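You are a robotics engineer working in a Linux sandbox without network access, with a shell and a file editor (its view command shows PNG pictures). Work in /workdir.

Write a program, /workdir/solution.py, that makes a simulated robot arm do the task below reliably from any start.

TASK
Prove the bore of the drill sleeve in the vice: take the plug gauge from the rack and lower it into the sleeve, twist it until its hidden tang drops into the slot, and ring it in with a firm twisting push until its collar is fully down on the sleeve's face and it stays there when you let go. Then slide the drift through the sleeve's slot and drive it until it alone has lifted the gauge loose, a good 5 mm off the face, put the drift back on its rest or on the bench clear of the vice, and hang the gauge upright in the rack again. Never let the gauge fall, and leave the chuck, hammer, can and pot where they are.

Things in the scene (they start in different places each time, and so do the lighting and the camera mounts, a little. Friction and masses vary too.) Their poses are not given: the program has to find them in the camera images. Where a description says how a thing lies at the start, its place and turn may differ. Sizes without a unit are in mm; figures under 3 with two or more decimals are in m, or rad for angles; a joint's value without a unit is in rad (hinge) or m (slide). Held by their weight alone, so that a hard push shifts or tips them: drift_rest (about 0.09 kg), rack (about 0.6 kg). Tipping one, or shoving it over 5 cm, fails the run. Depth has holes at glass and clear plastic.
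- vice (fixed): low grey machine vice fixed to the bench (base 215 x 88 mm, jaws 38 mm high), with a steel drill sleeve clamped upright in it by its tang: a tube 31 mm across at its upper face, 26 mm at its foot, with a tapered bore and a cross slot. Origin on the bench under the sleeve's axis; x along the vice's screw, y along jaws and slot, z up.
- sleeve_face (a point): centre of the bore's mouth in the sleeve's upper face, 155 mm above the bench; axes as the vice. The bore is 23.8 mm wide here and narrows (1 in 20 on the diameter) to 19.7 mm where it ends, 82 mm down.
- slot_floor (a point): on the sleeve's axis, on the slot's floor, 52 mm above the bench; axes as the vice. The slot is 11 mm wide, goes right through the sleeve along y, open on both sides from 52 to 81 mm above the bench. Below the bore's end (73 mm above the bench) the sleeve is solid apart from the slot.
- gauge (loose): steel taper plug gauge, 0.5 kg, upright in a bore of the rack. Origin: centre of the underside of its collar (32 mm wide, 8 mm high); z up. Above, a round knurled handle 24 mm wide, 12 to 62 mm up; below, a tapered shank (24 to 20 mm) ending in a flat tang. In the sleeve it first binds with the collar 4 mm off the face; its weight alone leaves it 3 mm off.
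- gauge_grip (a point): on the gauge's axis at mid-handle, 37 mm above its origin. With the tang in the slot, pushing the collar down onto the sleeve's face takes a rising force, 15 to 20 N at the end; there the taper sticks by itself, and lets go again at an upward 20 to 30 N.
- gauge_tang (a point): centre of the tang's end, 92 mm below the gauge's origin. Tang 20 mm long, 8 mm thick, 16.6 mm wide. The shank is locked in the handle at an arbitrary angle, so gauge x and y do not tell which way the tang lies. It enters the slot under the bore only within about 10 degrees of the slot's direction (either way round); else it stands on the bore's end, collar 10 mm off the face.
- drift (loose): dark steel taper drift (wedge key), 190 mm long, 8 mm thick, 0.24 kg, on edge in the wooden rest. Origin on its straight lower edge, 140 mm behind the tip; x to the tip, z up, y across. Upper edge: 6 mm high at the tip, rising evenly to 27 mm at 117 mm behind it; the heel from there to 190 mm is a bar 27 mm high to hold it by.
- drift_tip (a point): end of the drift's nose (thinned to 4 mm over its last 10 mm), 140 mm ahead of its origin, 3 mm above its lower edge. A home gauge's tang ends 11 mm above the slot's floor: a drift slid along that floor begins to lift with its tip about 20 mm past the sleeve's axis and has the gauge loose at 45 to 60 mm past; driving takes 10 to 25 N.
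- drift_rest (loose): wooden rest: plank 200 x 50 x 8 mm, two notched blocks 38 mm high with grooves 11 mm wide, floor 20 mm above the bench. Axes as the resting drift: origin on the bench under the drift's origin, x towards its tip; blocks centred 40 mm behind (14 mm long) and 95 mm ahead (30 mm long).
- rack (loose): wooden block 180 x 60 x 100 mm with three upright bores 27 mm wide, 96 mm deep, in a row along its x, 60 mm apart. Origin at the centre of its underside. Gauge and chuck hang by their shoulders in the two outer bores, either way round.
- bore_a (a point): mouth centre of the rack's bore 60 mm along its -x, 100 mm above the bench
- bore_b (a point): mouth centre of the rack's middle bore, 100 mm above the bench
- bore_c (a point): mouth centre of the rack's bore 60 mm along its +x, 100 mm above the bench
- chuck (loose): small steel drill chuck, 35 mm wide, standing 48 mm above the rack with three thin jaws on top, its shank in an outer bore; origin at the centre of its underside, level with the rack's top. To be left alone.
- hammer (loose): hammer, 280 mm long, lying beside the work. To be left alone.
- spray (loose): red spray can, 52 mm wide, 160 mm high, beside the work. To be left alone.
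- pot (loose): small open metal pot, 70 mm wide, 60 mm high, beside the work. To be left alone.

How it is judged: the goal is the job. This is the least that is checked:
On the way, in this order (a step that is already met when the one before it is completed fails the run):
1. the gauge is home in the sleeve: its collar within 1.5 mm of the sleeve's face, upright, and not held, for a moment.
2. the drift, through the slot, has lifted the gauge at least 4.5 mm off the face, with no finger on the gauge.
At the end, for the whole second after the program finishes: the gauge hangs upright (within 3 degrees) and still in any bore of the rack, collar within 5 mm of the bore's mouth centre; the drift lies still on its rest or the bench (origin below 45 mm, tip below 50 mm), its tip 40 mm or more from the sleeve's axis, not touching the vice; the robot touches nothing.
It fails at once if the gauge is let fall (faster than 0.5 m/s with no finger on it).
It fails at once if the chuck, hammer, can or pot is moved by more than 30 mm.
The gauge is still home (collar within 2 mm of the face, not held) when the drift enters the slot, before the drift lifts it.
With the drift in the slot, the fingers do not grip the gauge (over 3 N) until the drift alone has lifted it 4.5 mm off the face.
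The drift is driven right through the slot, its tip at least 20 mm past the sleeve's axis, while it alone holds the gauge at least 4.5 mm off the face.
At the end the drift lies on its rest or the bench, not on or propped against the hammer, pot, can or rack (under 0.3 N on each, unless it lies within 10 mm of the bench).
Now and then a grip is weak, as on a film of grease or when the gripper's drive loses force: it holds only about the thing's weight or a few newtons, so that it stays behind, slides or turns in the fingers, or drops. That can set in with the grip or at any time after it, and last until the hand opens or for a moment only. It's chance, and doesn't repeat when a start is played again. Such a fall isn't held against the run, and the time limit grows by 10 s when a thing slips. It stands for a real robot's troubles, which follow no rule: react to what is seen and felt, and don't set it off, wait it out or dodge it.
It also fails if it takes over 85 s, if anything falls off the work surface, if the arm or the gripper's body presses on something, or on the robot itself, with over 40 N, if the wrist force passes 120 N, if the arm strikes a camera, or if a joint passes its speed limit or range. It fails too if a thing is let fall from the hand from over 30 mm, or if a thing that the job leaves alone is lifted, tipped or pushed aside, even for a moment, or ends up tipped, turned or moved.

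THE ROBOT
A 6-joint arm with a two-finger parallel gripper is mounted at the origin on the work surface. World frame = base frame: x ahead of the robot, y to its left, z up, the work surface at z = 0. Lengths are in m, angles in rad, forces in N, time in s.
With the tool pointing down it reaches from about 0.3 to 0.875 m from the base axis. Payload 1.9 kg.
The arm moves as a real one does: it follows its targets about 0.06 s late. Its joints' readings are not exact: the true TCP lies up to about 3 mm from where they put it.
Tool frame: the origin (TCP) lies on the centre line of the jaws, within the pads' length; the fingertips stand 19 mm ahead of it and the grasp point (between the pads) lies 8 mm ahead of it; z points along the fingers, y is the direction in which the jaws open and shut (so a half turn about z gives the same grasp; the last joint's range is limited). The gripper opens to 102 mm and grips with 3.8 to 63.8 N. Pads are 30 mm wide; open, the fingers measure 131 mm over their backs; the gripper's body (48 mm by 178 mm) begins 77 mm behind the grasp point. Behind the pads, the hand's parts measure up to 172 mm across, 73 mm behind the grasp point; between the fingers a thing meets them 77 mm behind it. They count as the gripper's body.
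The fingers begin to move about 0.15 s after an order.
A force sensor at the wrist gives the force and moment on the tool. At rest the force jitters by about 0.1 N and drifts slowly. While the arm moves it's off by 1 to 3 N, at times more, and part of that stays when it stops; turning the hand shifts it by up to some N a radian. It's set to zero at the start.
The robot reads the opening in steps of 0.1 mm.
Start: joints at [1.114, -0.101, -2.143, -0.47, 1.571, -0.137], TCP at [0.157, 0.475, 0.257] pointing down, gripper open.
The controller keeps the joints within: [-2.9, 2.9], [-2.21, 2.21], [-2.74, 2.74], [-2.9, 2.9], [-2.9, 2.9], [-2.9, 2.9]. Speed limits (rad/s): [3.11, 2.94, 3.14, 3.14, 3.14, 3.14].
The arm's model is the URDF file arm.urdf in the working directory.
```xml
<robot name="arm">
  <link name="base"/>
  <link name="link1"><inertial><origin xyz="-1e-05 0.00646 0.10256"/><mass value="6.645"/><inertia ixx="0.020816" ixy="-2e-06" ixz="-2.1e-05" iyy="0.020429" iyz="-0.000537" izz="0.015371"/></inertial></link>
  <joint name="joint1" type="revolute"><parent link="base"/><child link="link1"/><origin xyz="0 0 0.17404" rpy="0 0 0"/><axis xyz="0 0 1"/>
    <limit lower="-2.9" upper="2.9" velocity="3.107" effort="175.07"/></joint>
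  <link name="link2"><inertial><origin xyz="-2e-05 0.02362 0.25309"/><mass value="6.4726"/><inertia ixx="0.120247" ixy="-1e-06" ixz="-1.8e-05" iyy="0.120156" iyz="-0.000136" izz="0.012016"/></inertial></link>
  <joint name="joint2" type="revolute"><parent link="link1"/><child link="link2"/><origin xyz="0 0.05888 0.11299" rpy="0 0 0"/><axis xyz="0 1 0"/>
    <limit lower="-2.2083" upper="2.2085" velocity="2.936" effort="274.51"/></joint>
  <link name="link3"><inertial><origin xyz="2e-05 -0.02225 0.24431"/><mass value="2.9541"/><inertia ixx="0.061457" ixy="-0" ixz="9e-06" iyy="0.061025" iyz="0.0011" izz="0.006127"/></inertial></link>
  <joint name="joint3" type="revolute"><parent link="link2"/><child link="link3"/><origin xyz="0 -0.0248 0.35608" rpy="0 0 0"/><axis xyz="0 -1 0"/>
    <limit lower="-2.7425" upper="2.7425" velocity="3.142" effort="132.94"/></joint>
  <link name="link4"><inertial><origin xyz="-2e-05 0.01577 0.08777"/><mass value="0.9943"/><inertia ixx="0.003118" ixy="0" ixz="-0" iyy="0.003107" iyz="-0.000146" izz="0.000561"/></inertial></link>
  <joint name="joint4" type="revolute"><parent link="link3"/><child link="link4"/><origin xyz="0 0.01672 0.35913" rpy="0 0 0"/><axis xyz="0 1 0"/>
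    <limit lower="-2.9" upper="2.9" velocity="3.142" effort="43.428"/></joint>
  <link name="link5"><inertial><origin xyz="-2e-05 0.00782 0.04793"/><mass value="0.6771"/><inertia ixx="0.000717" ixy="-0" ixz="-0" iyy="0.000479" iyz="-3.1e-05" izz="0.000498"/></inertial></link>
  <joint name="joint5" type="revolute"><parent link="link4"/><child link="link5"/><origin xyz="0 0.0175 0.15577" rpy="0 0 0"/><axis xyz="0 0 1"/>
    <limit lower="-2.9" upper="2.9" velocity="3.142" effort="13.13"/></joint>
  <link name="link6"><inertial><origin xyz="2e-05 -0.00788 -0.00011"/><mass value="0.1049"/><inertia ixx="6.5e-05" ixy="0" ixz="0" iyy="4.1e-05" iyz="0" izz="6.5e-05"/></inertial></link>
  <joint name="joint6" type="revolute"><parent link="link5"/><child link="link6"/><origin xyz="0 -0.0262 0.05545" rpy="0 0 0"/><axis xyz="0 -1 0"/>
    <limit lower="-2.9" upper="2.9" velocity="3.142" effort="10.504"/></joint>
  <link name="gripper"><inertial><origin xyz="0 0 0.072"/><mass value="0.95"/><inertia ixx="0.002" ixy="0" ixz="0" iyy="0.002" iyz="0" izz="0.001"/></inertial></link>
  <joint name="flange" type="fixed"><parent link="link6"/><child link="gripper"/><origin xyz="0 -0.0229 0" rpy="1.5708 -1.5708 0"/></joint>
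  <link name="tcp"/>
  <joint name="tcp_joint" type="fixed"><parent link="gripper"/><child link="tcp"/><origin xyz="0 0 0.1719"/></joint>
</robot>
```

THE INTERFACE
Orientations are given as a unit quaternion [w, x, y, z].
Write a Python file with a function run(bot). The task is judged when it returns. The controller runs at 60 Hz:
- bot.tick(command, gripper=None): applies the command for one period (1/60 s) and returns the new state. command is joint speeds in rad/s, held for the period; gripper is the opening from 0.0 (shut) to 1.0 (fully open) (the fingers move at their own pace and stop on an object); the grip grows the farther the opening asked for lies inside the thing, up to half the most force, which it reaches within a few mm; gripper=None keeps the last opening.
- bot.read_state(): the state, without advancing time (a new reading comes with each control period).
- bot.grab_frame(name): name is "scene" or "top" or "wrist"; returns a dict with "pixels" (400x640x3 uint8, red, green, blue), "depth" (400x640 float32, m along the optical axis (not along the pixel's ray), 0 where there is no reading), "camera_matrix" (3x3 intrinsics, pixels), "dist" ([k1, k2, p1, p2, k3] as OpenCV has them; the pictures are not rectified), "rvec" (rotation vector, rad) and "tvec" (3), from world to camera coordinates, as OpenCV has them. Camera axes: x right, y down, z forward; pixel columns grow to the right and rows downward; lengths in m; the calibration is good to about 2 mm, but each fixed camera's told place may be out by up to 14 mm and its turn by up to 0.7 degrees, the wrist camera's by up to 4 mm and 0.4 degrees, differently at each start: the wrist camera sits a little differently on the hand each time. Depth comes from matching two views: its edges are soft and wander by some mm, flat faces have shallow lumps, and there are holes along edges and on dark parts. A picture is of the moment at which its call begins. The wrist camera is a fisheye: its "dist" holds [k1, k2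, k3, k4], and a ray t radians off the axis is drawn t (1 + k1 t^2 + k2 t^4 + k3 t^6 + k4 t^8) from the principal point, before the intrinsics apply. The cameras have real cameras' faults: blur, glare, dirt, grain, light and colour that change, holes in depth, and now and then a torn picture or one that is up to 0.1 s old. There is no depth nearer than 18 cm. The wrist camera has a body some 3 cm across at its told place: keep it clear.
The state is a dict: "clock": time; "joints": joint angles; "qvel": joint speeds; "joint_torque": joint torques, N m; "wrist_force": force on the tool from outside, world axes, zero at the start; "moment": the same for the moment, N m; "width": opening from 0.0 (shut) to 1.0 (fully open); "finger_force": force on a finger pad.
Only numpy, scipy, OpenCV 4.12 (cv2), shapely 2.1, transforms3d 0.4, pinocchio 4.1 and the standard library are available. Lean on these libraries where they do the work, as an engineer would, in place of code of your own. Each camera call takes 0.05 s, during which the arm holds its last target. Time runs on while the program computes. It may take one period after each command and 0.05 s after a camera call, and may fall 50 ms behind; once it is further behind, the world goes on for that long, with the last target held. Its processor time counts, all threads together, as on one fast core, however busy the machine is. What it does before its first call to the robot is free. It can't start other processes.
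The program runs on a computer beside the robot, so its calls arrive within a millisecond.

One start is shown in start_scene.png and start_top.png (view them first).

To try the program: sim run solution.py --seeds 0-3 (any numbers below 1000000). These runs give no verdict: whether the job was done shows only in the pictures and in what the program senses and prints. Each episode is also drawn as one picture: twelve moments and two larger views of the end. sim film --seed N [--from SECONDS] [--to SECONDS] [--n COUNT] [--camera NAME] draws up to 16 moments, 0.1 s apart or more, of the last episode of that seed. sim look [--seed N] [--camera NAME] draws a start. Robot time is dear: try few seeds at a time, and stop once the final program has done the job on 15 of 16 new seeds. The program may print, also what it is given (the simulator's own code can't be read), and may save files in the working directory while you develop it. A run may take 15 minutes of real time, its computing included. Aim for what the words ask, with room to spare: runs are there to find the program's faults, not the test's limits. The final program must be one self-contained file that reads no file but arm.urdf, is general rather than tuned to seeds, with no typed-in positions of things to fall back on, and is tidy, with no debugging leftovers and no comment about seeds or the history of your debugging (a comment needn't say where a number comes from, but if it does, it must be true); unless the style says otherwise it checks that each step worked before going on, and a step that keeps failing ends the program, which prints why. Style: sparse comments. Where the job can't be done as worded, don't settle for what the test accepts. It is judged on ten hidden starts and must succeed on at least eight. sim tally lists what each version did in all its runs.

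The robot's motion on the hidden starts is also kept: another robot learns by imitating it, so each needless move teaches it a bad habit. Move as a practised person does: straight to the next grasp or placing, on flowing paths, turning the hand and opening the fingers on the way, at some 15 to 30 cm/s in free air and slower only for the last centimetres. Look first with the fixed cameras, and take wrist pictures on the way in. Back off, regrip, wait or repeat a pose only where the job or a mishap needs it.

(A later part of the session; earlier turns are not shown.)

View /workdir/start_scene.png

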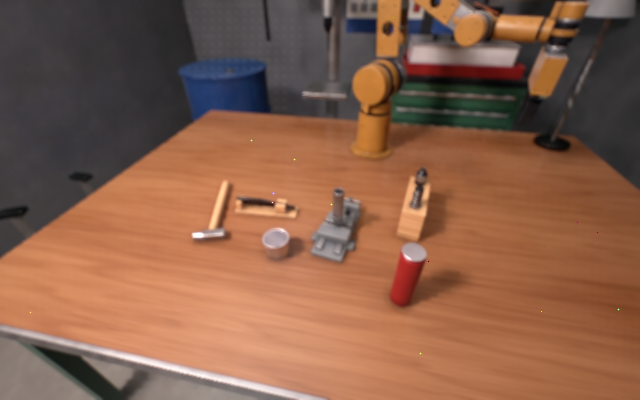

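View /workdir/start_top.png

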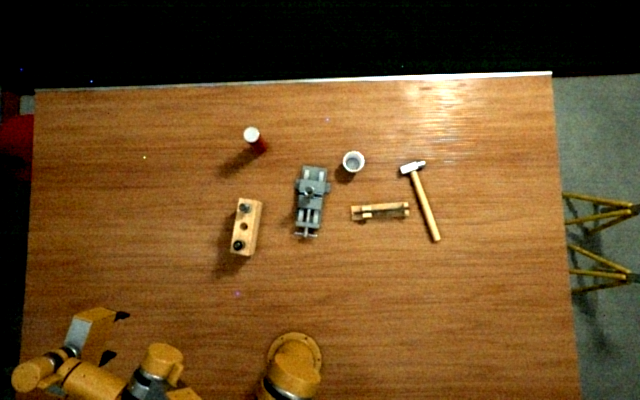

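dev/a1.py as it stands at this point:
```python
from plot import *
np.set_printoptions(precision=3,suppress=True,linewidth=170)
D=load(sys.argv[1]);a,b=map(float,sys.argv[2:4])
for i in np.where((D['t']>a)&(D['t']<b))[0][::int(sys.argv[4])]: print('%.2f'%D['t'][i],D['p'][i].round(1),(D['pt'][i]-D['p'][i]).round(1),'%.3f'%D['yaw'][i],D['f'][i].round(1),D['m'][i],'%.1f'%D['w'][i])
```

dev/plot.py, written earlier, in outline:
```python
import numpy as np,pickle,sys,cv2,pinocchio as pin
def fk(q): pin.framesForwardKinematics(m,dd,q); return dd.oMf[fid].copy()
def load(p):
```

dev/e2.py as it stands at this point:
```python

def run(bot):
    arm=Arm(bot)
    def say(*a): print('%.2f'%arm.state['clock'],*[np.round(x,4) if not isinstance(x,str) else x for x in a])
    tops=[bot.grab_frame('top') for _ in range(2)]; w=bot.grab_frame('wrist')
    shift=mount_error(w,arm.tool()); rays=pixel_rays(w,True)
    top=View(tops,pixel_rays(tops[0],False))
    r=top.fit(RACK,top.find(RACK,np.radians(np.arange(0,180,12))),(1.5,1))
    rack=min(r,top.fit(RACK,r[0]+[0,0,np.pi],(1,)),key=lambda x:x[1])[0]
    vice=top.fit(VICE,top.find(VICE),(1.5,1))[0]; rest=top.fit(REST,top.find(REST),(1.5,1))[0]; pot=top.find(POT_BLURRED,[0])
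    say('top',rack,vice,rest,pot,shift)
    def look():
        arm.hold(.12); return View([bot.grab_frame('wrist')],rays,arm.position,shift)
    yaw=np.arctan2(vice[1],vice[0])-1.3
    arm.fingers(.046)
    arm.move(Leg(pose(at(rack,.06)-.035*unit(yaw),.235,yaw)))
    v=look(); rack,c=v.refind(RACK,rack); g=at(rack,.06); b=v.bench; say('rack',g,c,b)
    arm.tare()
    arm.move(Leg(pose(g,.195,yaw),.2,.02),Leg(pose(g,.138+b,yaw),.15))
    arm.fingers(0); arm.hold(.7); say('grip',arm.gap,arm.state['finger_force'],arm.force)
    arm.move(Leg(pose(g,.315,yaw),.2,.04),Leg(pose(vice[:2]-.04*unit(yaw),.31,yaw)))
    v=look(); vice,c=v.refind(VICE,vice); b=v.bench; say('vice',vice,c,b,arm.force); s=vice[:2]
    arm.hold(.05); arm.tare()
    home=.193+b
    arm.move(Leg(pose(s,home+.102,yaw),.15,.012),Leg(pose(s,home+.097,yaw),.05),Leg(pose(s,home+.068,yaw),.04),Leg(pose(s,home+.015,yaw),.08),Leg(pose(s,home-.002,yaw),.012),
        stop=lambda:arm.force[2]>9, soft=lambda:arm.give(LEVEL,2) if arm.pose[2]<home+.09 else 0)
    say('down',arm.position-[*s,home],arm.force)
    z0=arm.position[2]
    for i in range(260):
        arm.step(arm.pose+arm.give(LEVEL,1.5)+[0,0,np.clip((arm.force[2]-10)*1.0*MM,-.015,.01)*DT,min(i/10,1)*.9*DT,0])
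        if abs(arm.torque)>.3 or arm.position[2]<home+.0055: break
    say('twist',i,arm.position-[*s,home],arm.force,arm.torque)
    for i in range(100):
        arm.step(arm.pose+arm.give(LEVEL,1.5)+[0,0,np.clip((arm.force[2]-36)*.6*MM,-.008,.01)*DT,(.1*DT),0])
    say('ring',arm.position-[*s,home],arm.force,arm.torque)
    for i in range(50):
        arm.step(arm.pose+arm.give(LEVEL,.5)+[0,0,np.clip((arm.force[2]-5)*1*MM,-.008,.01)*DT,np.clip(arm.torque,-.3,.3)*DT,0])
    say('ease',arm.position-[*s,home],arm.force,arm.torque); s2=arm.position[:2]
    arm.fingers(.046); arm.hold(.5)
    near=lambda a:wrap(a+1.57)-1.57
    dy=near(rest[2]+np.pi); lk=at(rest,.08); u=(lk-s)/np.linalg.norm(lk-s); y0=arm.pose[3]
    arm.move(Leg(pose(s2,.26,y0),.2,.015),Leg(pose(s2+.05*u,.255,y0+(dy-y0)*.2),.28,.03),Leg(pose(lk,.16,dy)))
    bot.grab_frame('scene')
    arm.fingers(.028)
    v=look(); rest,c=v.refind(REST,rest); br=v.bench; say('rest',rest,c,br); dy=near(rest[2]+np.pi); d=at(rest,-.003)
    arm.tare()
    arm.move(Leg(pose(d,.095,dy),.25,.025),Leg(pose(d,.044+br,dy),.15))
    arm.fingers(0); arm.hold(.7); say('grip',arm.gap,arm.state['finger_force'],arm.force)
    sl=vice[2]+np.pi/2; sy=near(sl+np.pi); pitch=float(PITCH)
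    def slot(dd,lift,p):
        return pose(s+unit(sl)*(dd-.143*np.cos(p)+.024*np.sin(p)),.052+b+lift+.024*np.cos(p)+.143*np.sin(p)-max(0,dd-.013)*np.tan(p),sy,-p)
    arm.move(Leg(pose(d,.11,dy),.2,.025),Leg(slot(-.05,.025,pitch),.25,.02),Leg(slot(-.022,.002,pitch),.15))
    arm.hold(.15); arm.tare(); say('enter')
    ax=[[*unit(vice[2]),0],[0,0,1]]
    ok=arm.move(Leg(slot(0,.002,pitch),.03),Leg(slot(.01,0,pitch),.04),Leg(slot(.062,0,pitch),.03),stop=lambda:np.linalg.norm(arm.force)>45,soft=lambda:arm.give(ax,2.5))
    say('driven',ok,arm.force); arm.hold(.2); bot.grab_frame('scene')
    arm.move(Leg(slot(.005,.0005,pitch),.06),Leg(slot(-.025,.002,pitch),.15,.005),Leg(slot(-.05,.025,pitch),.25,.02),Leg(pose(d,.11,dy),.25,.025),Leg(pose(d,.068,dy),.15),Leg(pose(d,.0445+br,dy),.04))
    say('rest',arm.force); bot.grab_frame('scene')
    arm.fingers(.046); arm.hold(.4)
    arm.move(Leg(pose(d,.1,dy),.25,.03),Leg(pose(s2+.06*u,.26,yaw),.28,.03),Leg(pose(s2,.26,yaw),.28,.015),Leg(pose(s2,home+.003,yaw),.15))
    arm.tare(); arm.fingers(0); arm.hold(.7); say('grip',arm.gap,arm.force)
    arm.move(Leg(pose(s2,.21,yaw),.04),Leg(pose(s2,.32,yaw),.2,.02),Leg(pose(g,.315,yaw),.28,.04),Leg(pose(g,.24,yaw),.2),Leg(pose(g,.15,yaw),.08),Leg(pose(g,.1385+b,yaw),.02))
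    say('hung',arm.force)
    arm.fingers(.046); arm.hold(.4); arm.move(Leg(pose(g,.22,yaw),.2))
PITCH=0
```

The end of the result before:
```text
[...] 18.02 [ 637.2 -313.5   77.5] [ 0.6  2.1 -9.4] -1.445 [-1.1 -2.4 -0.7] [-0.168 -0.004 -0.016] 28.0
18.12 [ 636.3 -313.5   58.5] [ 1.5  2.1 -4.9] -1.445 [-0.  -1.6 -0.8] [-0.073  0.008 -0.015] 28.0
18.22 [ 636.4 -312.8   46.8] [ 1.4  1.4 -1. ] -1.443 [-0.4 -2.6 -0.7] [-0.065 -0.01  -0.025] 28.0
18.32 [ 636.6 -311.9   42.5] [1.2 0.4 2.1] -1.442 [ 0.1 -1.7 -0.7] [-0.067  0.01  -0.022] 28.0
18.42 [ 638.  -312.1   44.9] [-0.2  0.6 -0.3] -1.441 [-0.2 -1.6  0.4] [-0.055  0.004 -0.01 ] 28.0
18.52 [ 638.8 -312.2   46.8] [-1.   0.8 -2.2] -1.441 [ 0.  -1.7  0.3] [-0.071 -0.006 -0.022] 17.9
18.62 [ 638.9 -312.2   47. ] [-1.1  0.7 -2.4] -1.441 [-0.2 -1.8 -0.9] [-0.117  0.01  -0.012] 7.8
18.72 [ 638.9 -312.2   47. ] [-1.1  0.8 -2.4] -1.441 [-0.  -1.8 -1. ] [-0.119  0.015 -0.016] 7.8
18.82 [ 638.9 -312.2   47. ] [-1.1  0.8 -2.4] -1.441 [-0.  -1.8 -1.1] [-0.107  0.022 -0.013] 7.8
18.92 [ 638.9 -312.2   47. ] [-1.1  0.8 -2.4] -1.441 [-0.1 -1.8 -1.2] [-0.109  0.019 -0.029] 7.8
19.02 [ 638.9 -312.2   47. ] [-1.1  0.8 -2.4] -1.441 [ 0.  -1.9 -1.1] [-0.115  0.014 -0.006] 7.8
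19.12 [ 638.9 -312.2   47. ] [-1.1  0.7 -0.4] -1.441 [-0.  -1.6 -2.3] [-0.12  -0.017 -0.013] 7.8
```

```bash
cd /workdir; python3 - <<'E'
s=open('dev/e2.py').read()
s=s.replace("if not isinstance(x,str)","if not isinstance(x,(str,bool))")
open('dev/e2.py','w').write(s)
a=s.index("    z0=arm.position[2]")
s=s[:a]+'''    z0=arm.position[2]
    G=lambda:arm.give(LEVEL,1.5,.5*MM)
    for i in range(260):
        arm.step(arm.pose+G()+[0,0,np.clip((arm.force[2]-10)*.5*MM,-.015,.01)*DT,min(i/10,1)*.8*DT,0])
        if abs(arm.torque)>.2 or (i>30 and arm.force[2]<2.5) or arm.position[2]<home+.0055: break
    say('twist',i,arm.position-[*s,home],arm.force,arm.torque); bot.grab_frame('wrist')
    for i in range(300):
        arm.step(arm.pose+G()+[0,0,-.006*DT,0,0])
        if arm.force[2]>30 or arm.position[2]<home-.006: break
    say('push',arm.position-[*s,home],arm.force,arm.torque); arm.hold(.3); bot.grab_frame('wrist')
    for sg in (1,-1):
      for i in range(100):
        arm.step(arm.pose+G()+[0,0,0,sg*.5*DT,0])
        if -sg*arm.torque>.3: break
      say('tw',i,arm.pose[3],arm.torque)
    for i in range(10): arm.step(arm.pose+G()+[0,0,0,.5*DT,0])
    for i in range(220):
        arm.step(arm.pose+G()+[0,0,.005*DT,0,0])
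    bot.grab_frame('wrist')
'''
open('dev/e3.py','w').write(s)
E
cat dev/p1.py dev/p2.py dev/e3.py dev/log.py > dev/x.py; sim run dev/x.py --seeds 0-1 | tee out.txt; i=0; for l in $(grep LOG out.txt | awk '{print $2}'); do python3 dev/plot.py $l 8 30 p$i.png; i=$((i+1)); done
```

View /workdir/p0.png

View /workdir/p1.png

```text
seed 0: ran (20.25 s, 0.1 s of it while the program computed)
  peaks (forces smoothed over 0.04 s; joint_speed as a share of its limit): {'wrist_N': 29.37, 'joint_speed': 0.28}
  printed:
    0.00 top [0.6044 0.1731 2.8321] [ 0.474   0.0655 -0.3627] [ 0.6458 -0.3098  1.6858] [ 0.753 -0.209  0.   ] [ 0.001   0.0021 -0.0003]
    2.80 rack [0.5331 0.193 ] 0.5191 0.0012
    4.43 grip 0.0233 31.8528 [-0.4642 -0.0147 -3.4927]
    6.22 vice [ 0.4621  0.0656 -0.3421] 0.5246 0.0017 [-0.1819 -0.3693 -4.379 ]
    8.30 down [-0.0003  0.      0.0144] [-3.8967 -1.0314  9.252 ]
    10.78 twist 148 [-0.0008 -0.0004  0.0135] [-0.706   0.6876  1.9384] 0.0065
    12.47 push [-0.0002 -0.0002  0.0046] [-15.3251   0.8635  30.6119] 0.0059
    13.85 tw 61 1.2672 -0.3323
    15.07 tw 72 0.6589 0.3256
    LOG data/r1799216896.586.pkl
seed 1: ran (20.5 s, 0.13 s of it while the program computed)
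  peaks (forces smoothed over 0.04 s; joint_speed as a share of its limit): {'wrist_N': 26.96, 'joint_speed': 0.29}
  printed:
    0.00 top [ 0.5415  0.2105 -0.024 ] [ 0.6593 -0.0362  0.3319] [ 0.4995 -0.2695  1.624 ] [ 0.717 -0.203  0.   ] [-0.0024  0.0012  0.0011]
    3.02 rack [0.6086 0.2078] 0.3637 0.0015
    4.68 grip 0.0234 31.8008 [-0.7657 -0.3618  0.7808]
    6.80 vice [ 0.6679 -0.036   0.3106] 0.5474 0.0017 [-0.0205  0.126  -4.7865]
    9.42 down [ 0.0001 -0.0001  0.0107] [-8.6398 -0.5844 10.0993]
    10.52 twist 65 [-0.0008  0.0001  0.0099] [ 0.4067 -0.3758  2.4582] 0.0081
    12.73 push [-0.0007 -0.0002  0.0007] [-8.9446  2.5471 30.0082] 0.0294
    14.10 tw 60 -0.0398 -0.3106
    15.32 tw 72 -0.6482 0.3349
    LOG data/r1799216897.178.pkl
seed 0 drawn, picture: /workdir/pics/film_39_0.png
seed 1 drawn, picture: /workdir/pics/film_39_1.png
2 run
```

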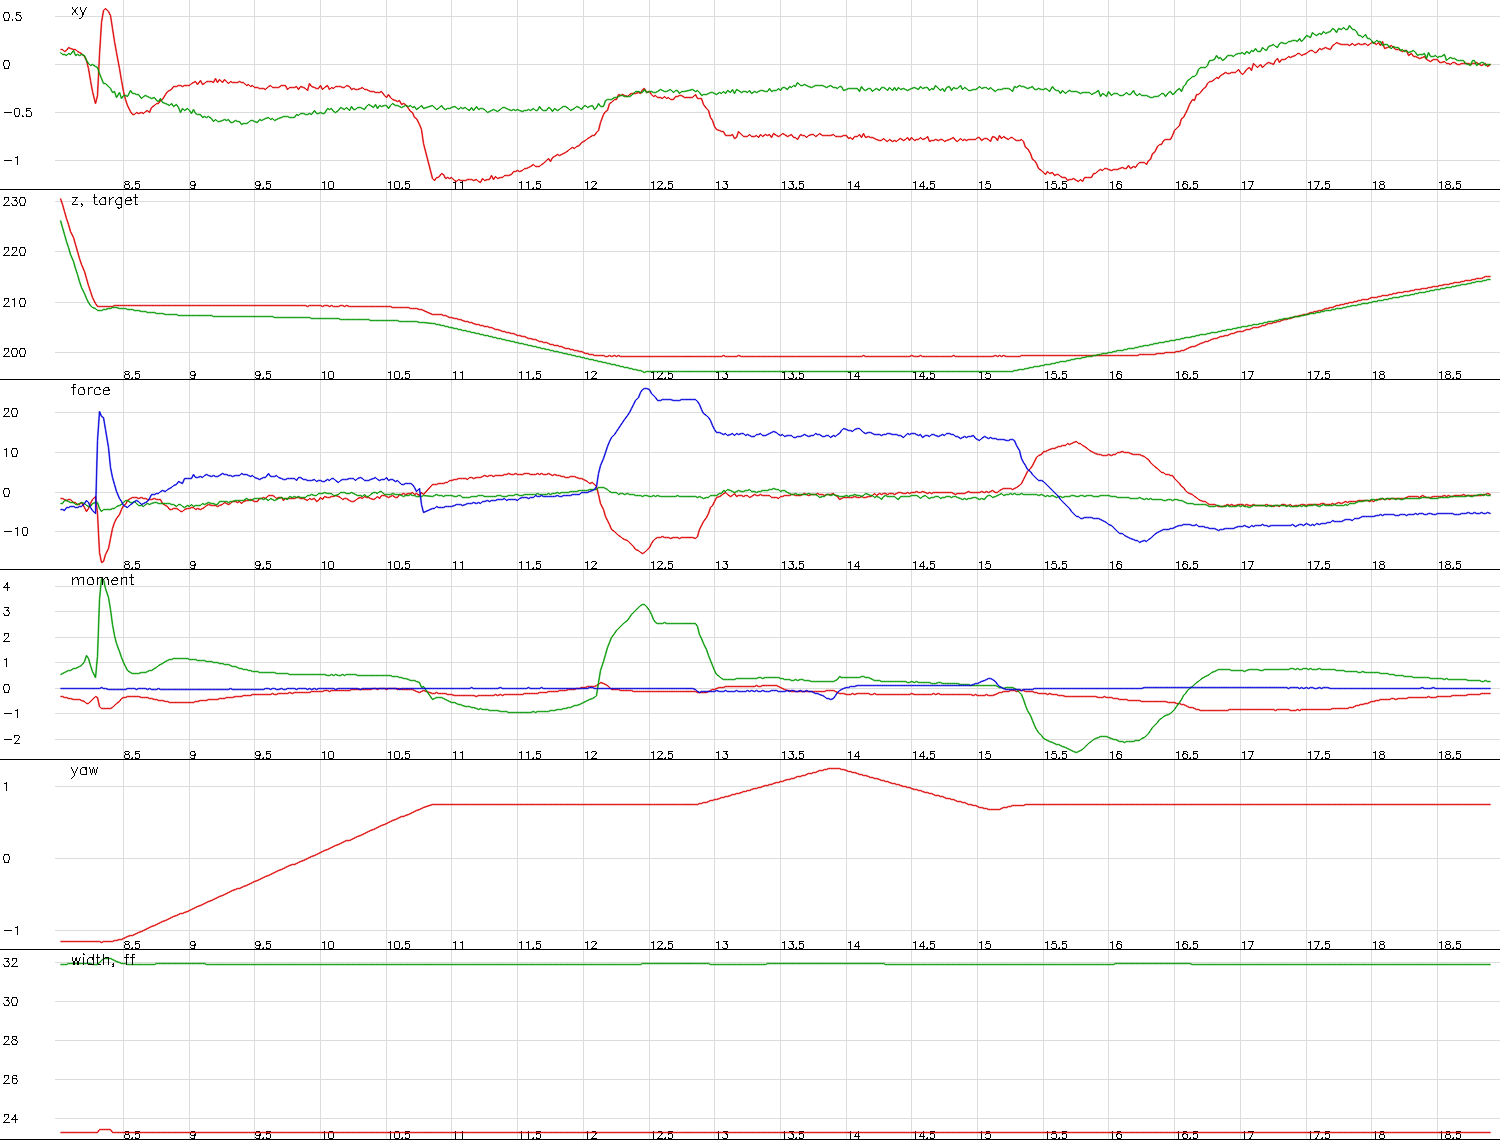

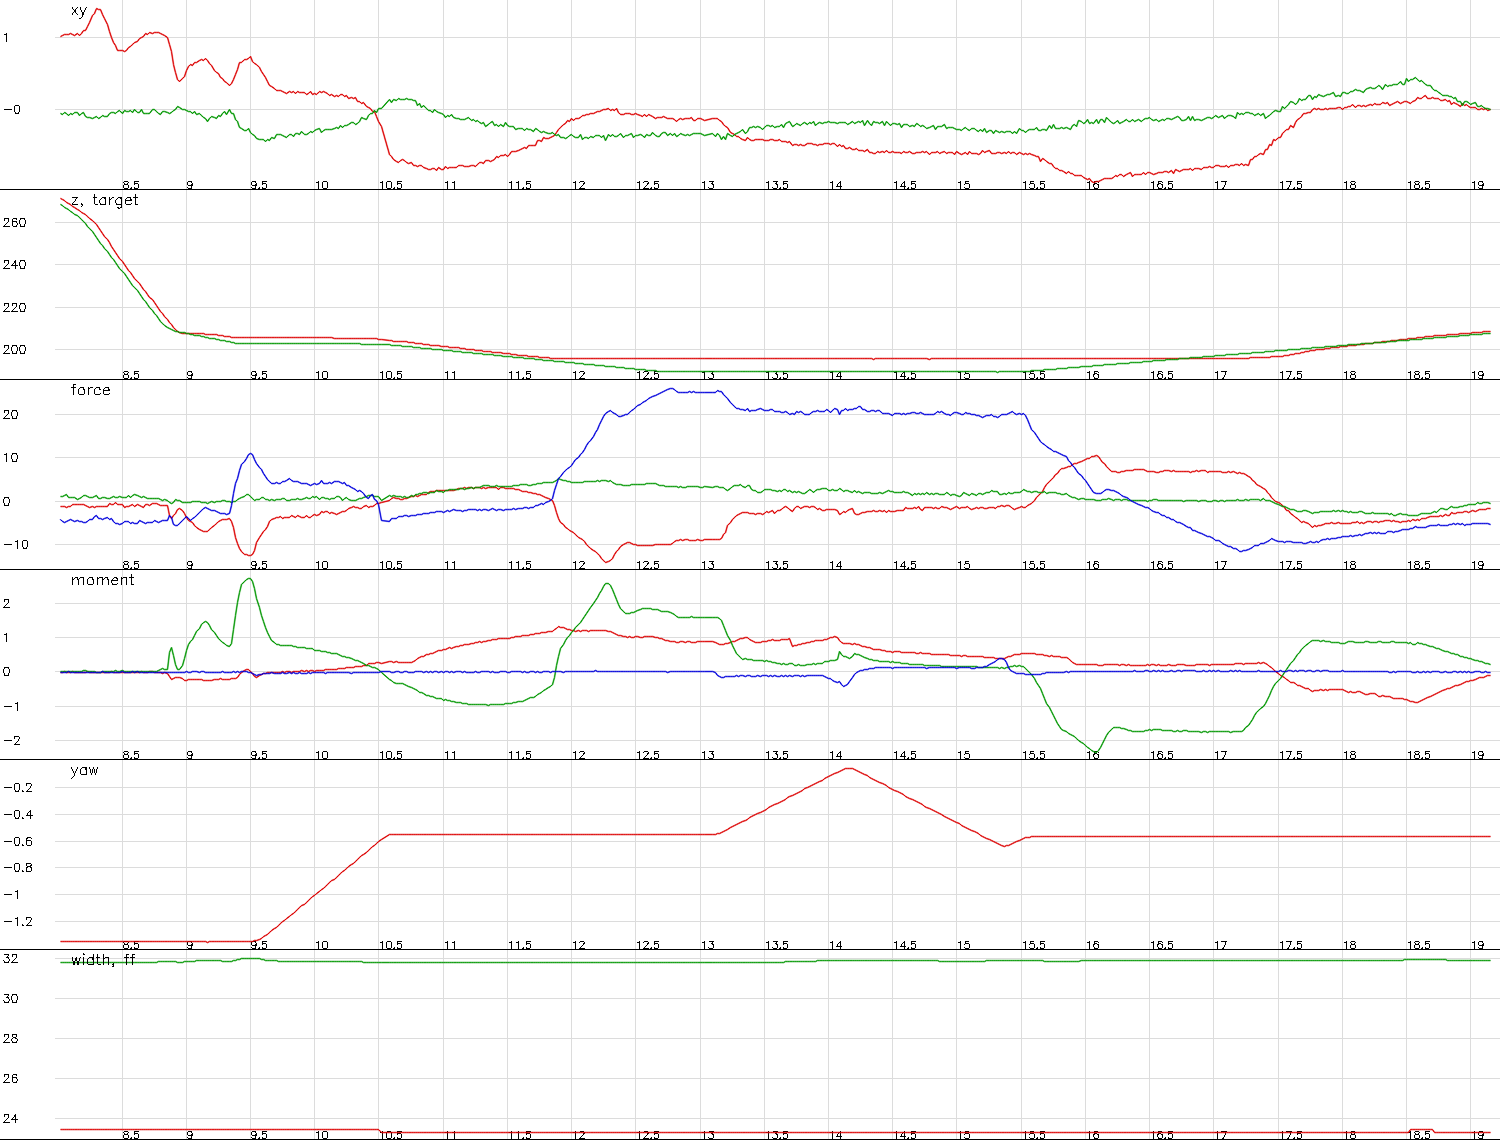

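```bash
cd /workdir; python3 dev/a1.py data/r1799216896.586.pkl 3.6 6.4 4; cat > dev/a2.py <<'E'
from plot import *
T=[]
for p in sys.argv[1:]:
    D=load(p); W=[f for n,s,f in D['F'] if n=='wrist'][2:6]
    def dv(f):
        z=cv2.applyColorMap(np.clip((f['depth']-.17)/.15*255,0,255).astype(np.uint8),cv2.COLORMAP_TURBO); z[f['depth']==0]=0; return z
    for g in (lambda f:f['pixels'][...,::-1],dv):
        T.append(np.hstack([cv2.resize(g(f)[170:290,290:410],None,fx=3,fy=3,interpolation=cv2.INTER_CUBIC) for f in W]))
cv2.imwrite('a.png',np.vstack(T))
E
python3 dev/a2.py data/r1799216896.586.pkl data/r1799216897.178.pkl
```

View /workdir/a.png

```text
3.62 [533.4 192.4 147.4] [-0.4  0.6 -5.4] -1.164 [ 0.1 -1.7 -1.1] [-0.062 -0.025 -0.018] 46.0
3.68 [532.7 192.3 140.2] [ 0.3  0.8 -0.7] -1.164 [ 0.3 -1.7 -0.9] [-0.054 -0.006 -0.025] 46.0
3.75 [532.5 192.3 137.4] [0.5 0.8 1.8] -1.164 [ 0.2 -1.6 -1.3] [-0.077  0.009 -0.01 ] 46.0
3.82 [533.  192.6 138.3] [0.  0.4 0.8] -1.164 [ 0.7 -1.6 -0.2] [-0.066 -0.011 -0.024] 46.0
3.88 [533.4 192.9 139.8] [-0.4  0.2 -0.6] -1.163 [ 0.5 -1.7  0.1] [-0.068 -0.01  -0.008] 46.0
3.95 [533.5 193.1 140.6] [-0.5 -0.  -1.4] -1.163 [ 0.2 -1.4 -0. ] [-0.067  0.014 -0.012] 35.9
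4.02 [533.6 193.1 140.8] [-0.6 -0.1 -1.7] -1.163 [ 1.6 -0.5 -4.2] [ 0.101 -0.322 -0.015] 23.3
4.08 [533.6 193.1 140.8] [-0.6 -0.1 -1.6] -1.163 [ 0.3 -1.7 -3.1] [-0.063 -0.051 -0.018] 23.3
4.15 [533.6 193.1 140.8] [-0.6 -0.1 -1.7] -1.163 [ 0.2 -1.4 -3. ] [-0.065 -0.052 -0.019] 23.3
4.22 [533.6 193.1 140.8] [-0.6 -0.1 -1.7] -1.163 [ 0.5 -1.5 -2.9] [-0.076 -0.058 -0.016] 23.3
4.28 [533.6 193.1 140.8] [-0.6 -0.1 -1.7] -1.163 [ 0.4 -1.6 -3.2] [-0.072 -0.057 -0.019] 23.3
4.35 [533.6 193.1 140.8] [-0.6 -0.1 -1.6] -1.163 [ 0.1 -1.8 -3.4] [-0.101  0.029 -0.023] 23.3
4.42 [533.6 193.1 140.7] [-0.6 -0.1 -1.6] -1.163 [ 0.1 -1.5 -3.9] [-0.086  0.035 -0.005] 23.3
4.48 [533.6 193.2 140.8] [-0.6 -0.1 -1.5] -1.163 [ 0.1 -1.5 -4.6] [-0.068  0.021 -0.008] 23.3
4.55 [533.6 193.1 140.8] [-0.6 -0.1  0.3] -1.163 [ 0.6 -1.2 -5.2] [-0.064 -0.045 -0.013] 23.3
4.62 [532.9 193.  141.6] [0.1 0.1 4.9] -1.163 [ 0.3 -1.8 -6.4] [-0.069 -0.018 -0.008] 23.3
4.68 [532.1 192.7 145.8] [ 0.9  0.3 10.2] -1.163 [-0.3 -2.8 -6.6] [-0.067  0.018 -0.014] 23.3
4.75 [531.9 192.7 155.4] [ 1.1  0.3 13.1] -1.163 [-0.3 -2.6 -6.1] [-0.076  0.011 -0.019] 23.3
4.82 [532.4 192.9 169.4] [ 0.6  0.2 12.5] -1.163 [ 0.3 -1.9 -6.1] [-0.075  0.008 -0.008] 23.3
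4.88 [533.3 193.1 184.9] [-0.3 -0.  10.3] -1.163 [ 0.9 -2.4 -4.1] [-0.06  -0.031 -0.021] 23.3
4.95 [533.8 193.2 199.7] [-0.7 -0.1  8.9] -1.163 [ 0.9 -1.4 -4.6] [-0.068 -0.018 -0.01 ] 23.3
5.02 [533.7 193.2 213.3] [-0.7 -0.1  8.6] -1.163 [ 0.9 -2.3 -5.1] [-0.075 -0.002 -0.02 ] 23.3
5.08 [533.5 193.1 226.4] [-0.5 -0.1  8.9] -1.163 [ 0.3 -1.8 -6.1] [-0.072  0.008 -0.012] 23.3
5.15 [533.4 193.1 239.5] [-0.4 -0.   9.1] -1.163 [-1.3 -2.2 -6.3] [-0.068  0.006 -0.019] 23.3
5.22 [533.4 193.1 252.8] [-0.4 -0.   9.1] -1.163 [ 1.2 -2.6 -5.8] [-0.096  0.033 -0.012] 23.3
5.28 [533.3 193.1 266.1] [-0.3 -0.1  9.1] -1.163 [ 0.9 -2.2 -5.4] [-0.069  0.009 -0.022] 23.3
5.35 [533.1 193.  279.4] [-1.1 -1.3  9. ] -1.162 [ 1.  -1.5 -4.2] [-0.057 -0.053 -0.015] 23.3
5.42 [531.7 192.2 292.1] [-3.1 -4.6  8.1] -1.161 [ 0.8  0.1 -5.7] [ 0.083 -0.105 -0.015] 23.3
5.48 [528.2 188.5 303.5] [-5.7 -8.2  5.1] -1.159 [ 0.9 -1.  -3.8] [ 0.118 -0.134 -0.008] 23.3
5.55 [522.5 181.3 312.2] [ -7.9 -10.6   0.3] -1.158 [ 1.1 -0.2 -2.3] [ 0.064 -0.113 -0.026] 23.3
5.62 [514.7 171.5 316.7] [ -8.7 -11.2  -3.6] -1.158 [ 0.4 -0.6 -3.2] [-0.021 -0.055 -0.017] 23.3
5.68 [505.5 160.3 317. ] [ -9.7 -12.4  -4.5] -1.159 [ 1.6 -0.2 -3. ] [-0.006 -0.06  -0.015] 23.3
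5.75 [494.6 147.5 315. ] [-10.3 -13.5  -3.3] -1.158 [ 1.1 -1.8 -4.5] [ 0.025 -0.063 -0.015] 23.3
5.82 [482.8 133.5 313.2] [ -8.6 -11.8  -2.2] -1.159 [ 0.1 -2.8 -5.3] [-0.129  0.081 -0.009] 23.3
5.88 [472.7 120.8 313.2] [-6.2 -8.5 -2.7] -1.161 [-0.6 -3.6 -4.2] [-0.225  0.153 -0.013] 23.3
5.95 [465.5 111.3 314.2] [-4.2 -5.2 -4. ] -1.163 [ 0.4 -2.8 -4.2] [-0.238  0.131 -0.02 ] 23.3
6.02 [461.  105.3 314.6] [-2.3 -2.3 -4.6] -1.164 [-0.6 -2.5 -4.3] [-0.217  0.135 -0.018] 23.3
6.08 [459.  102.5 314.2] [-0.9 -0.3 -4.2] -1.164 [-0.3 -2.1 -4.8] [-0.188  0.107 -0.017] 23.3
6.15 [458.8 102.2 313. ] [-0.6  0.  -3. ] -1.163 [ 0.2 -1.5 -4.5] [-0.045  0.02  -0.019] 23.3
6.22 [458.8 102.3 311.4] [-0.7 -0.1 -1.4] -1.163 [ 0.3 -2.2 -4.8] [-0.068 -0.011 -0.015] 23.3
6.33 [458.8 102.5 310. ] [-0.7 -0.3 -0.1] -1.162 [ 0.4 -1.6 -5.1] [-0.052 -0.024 -0.011] 23.3
```

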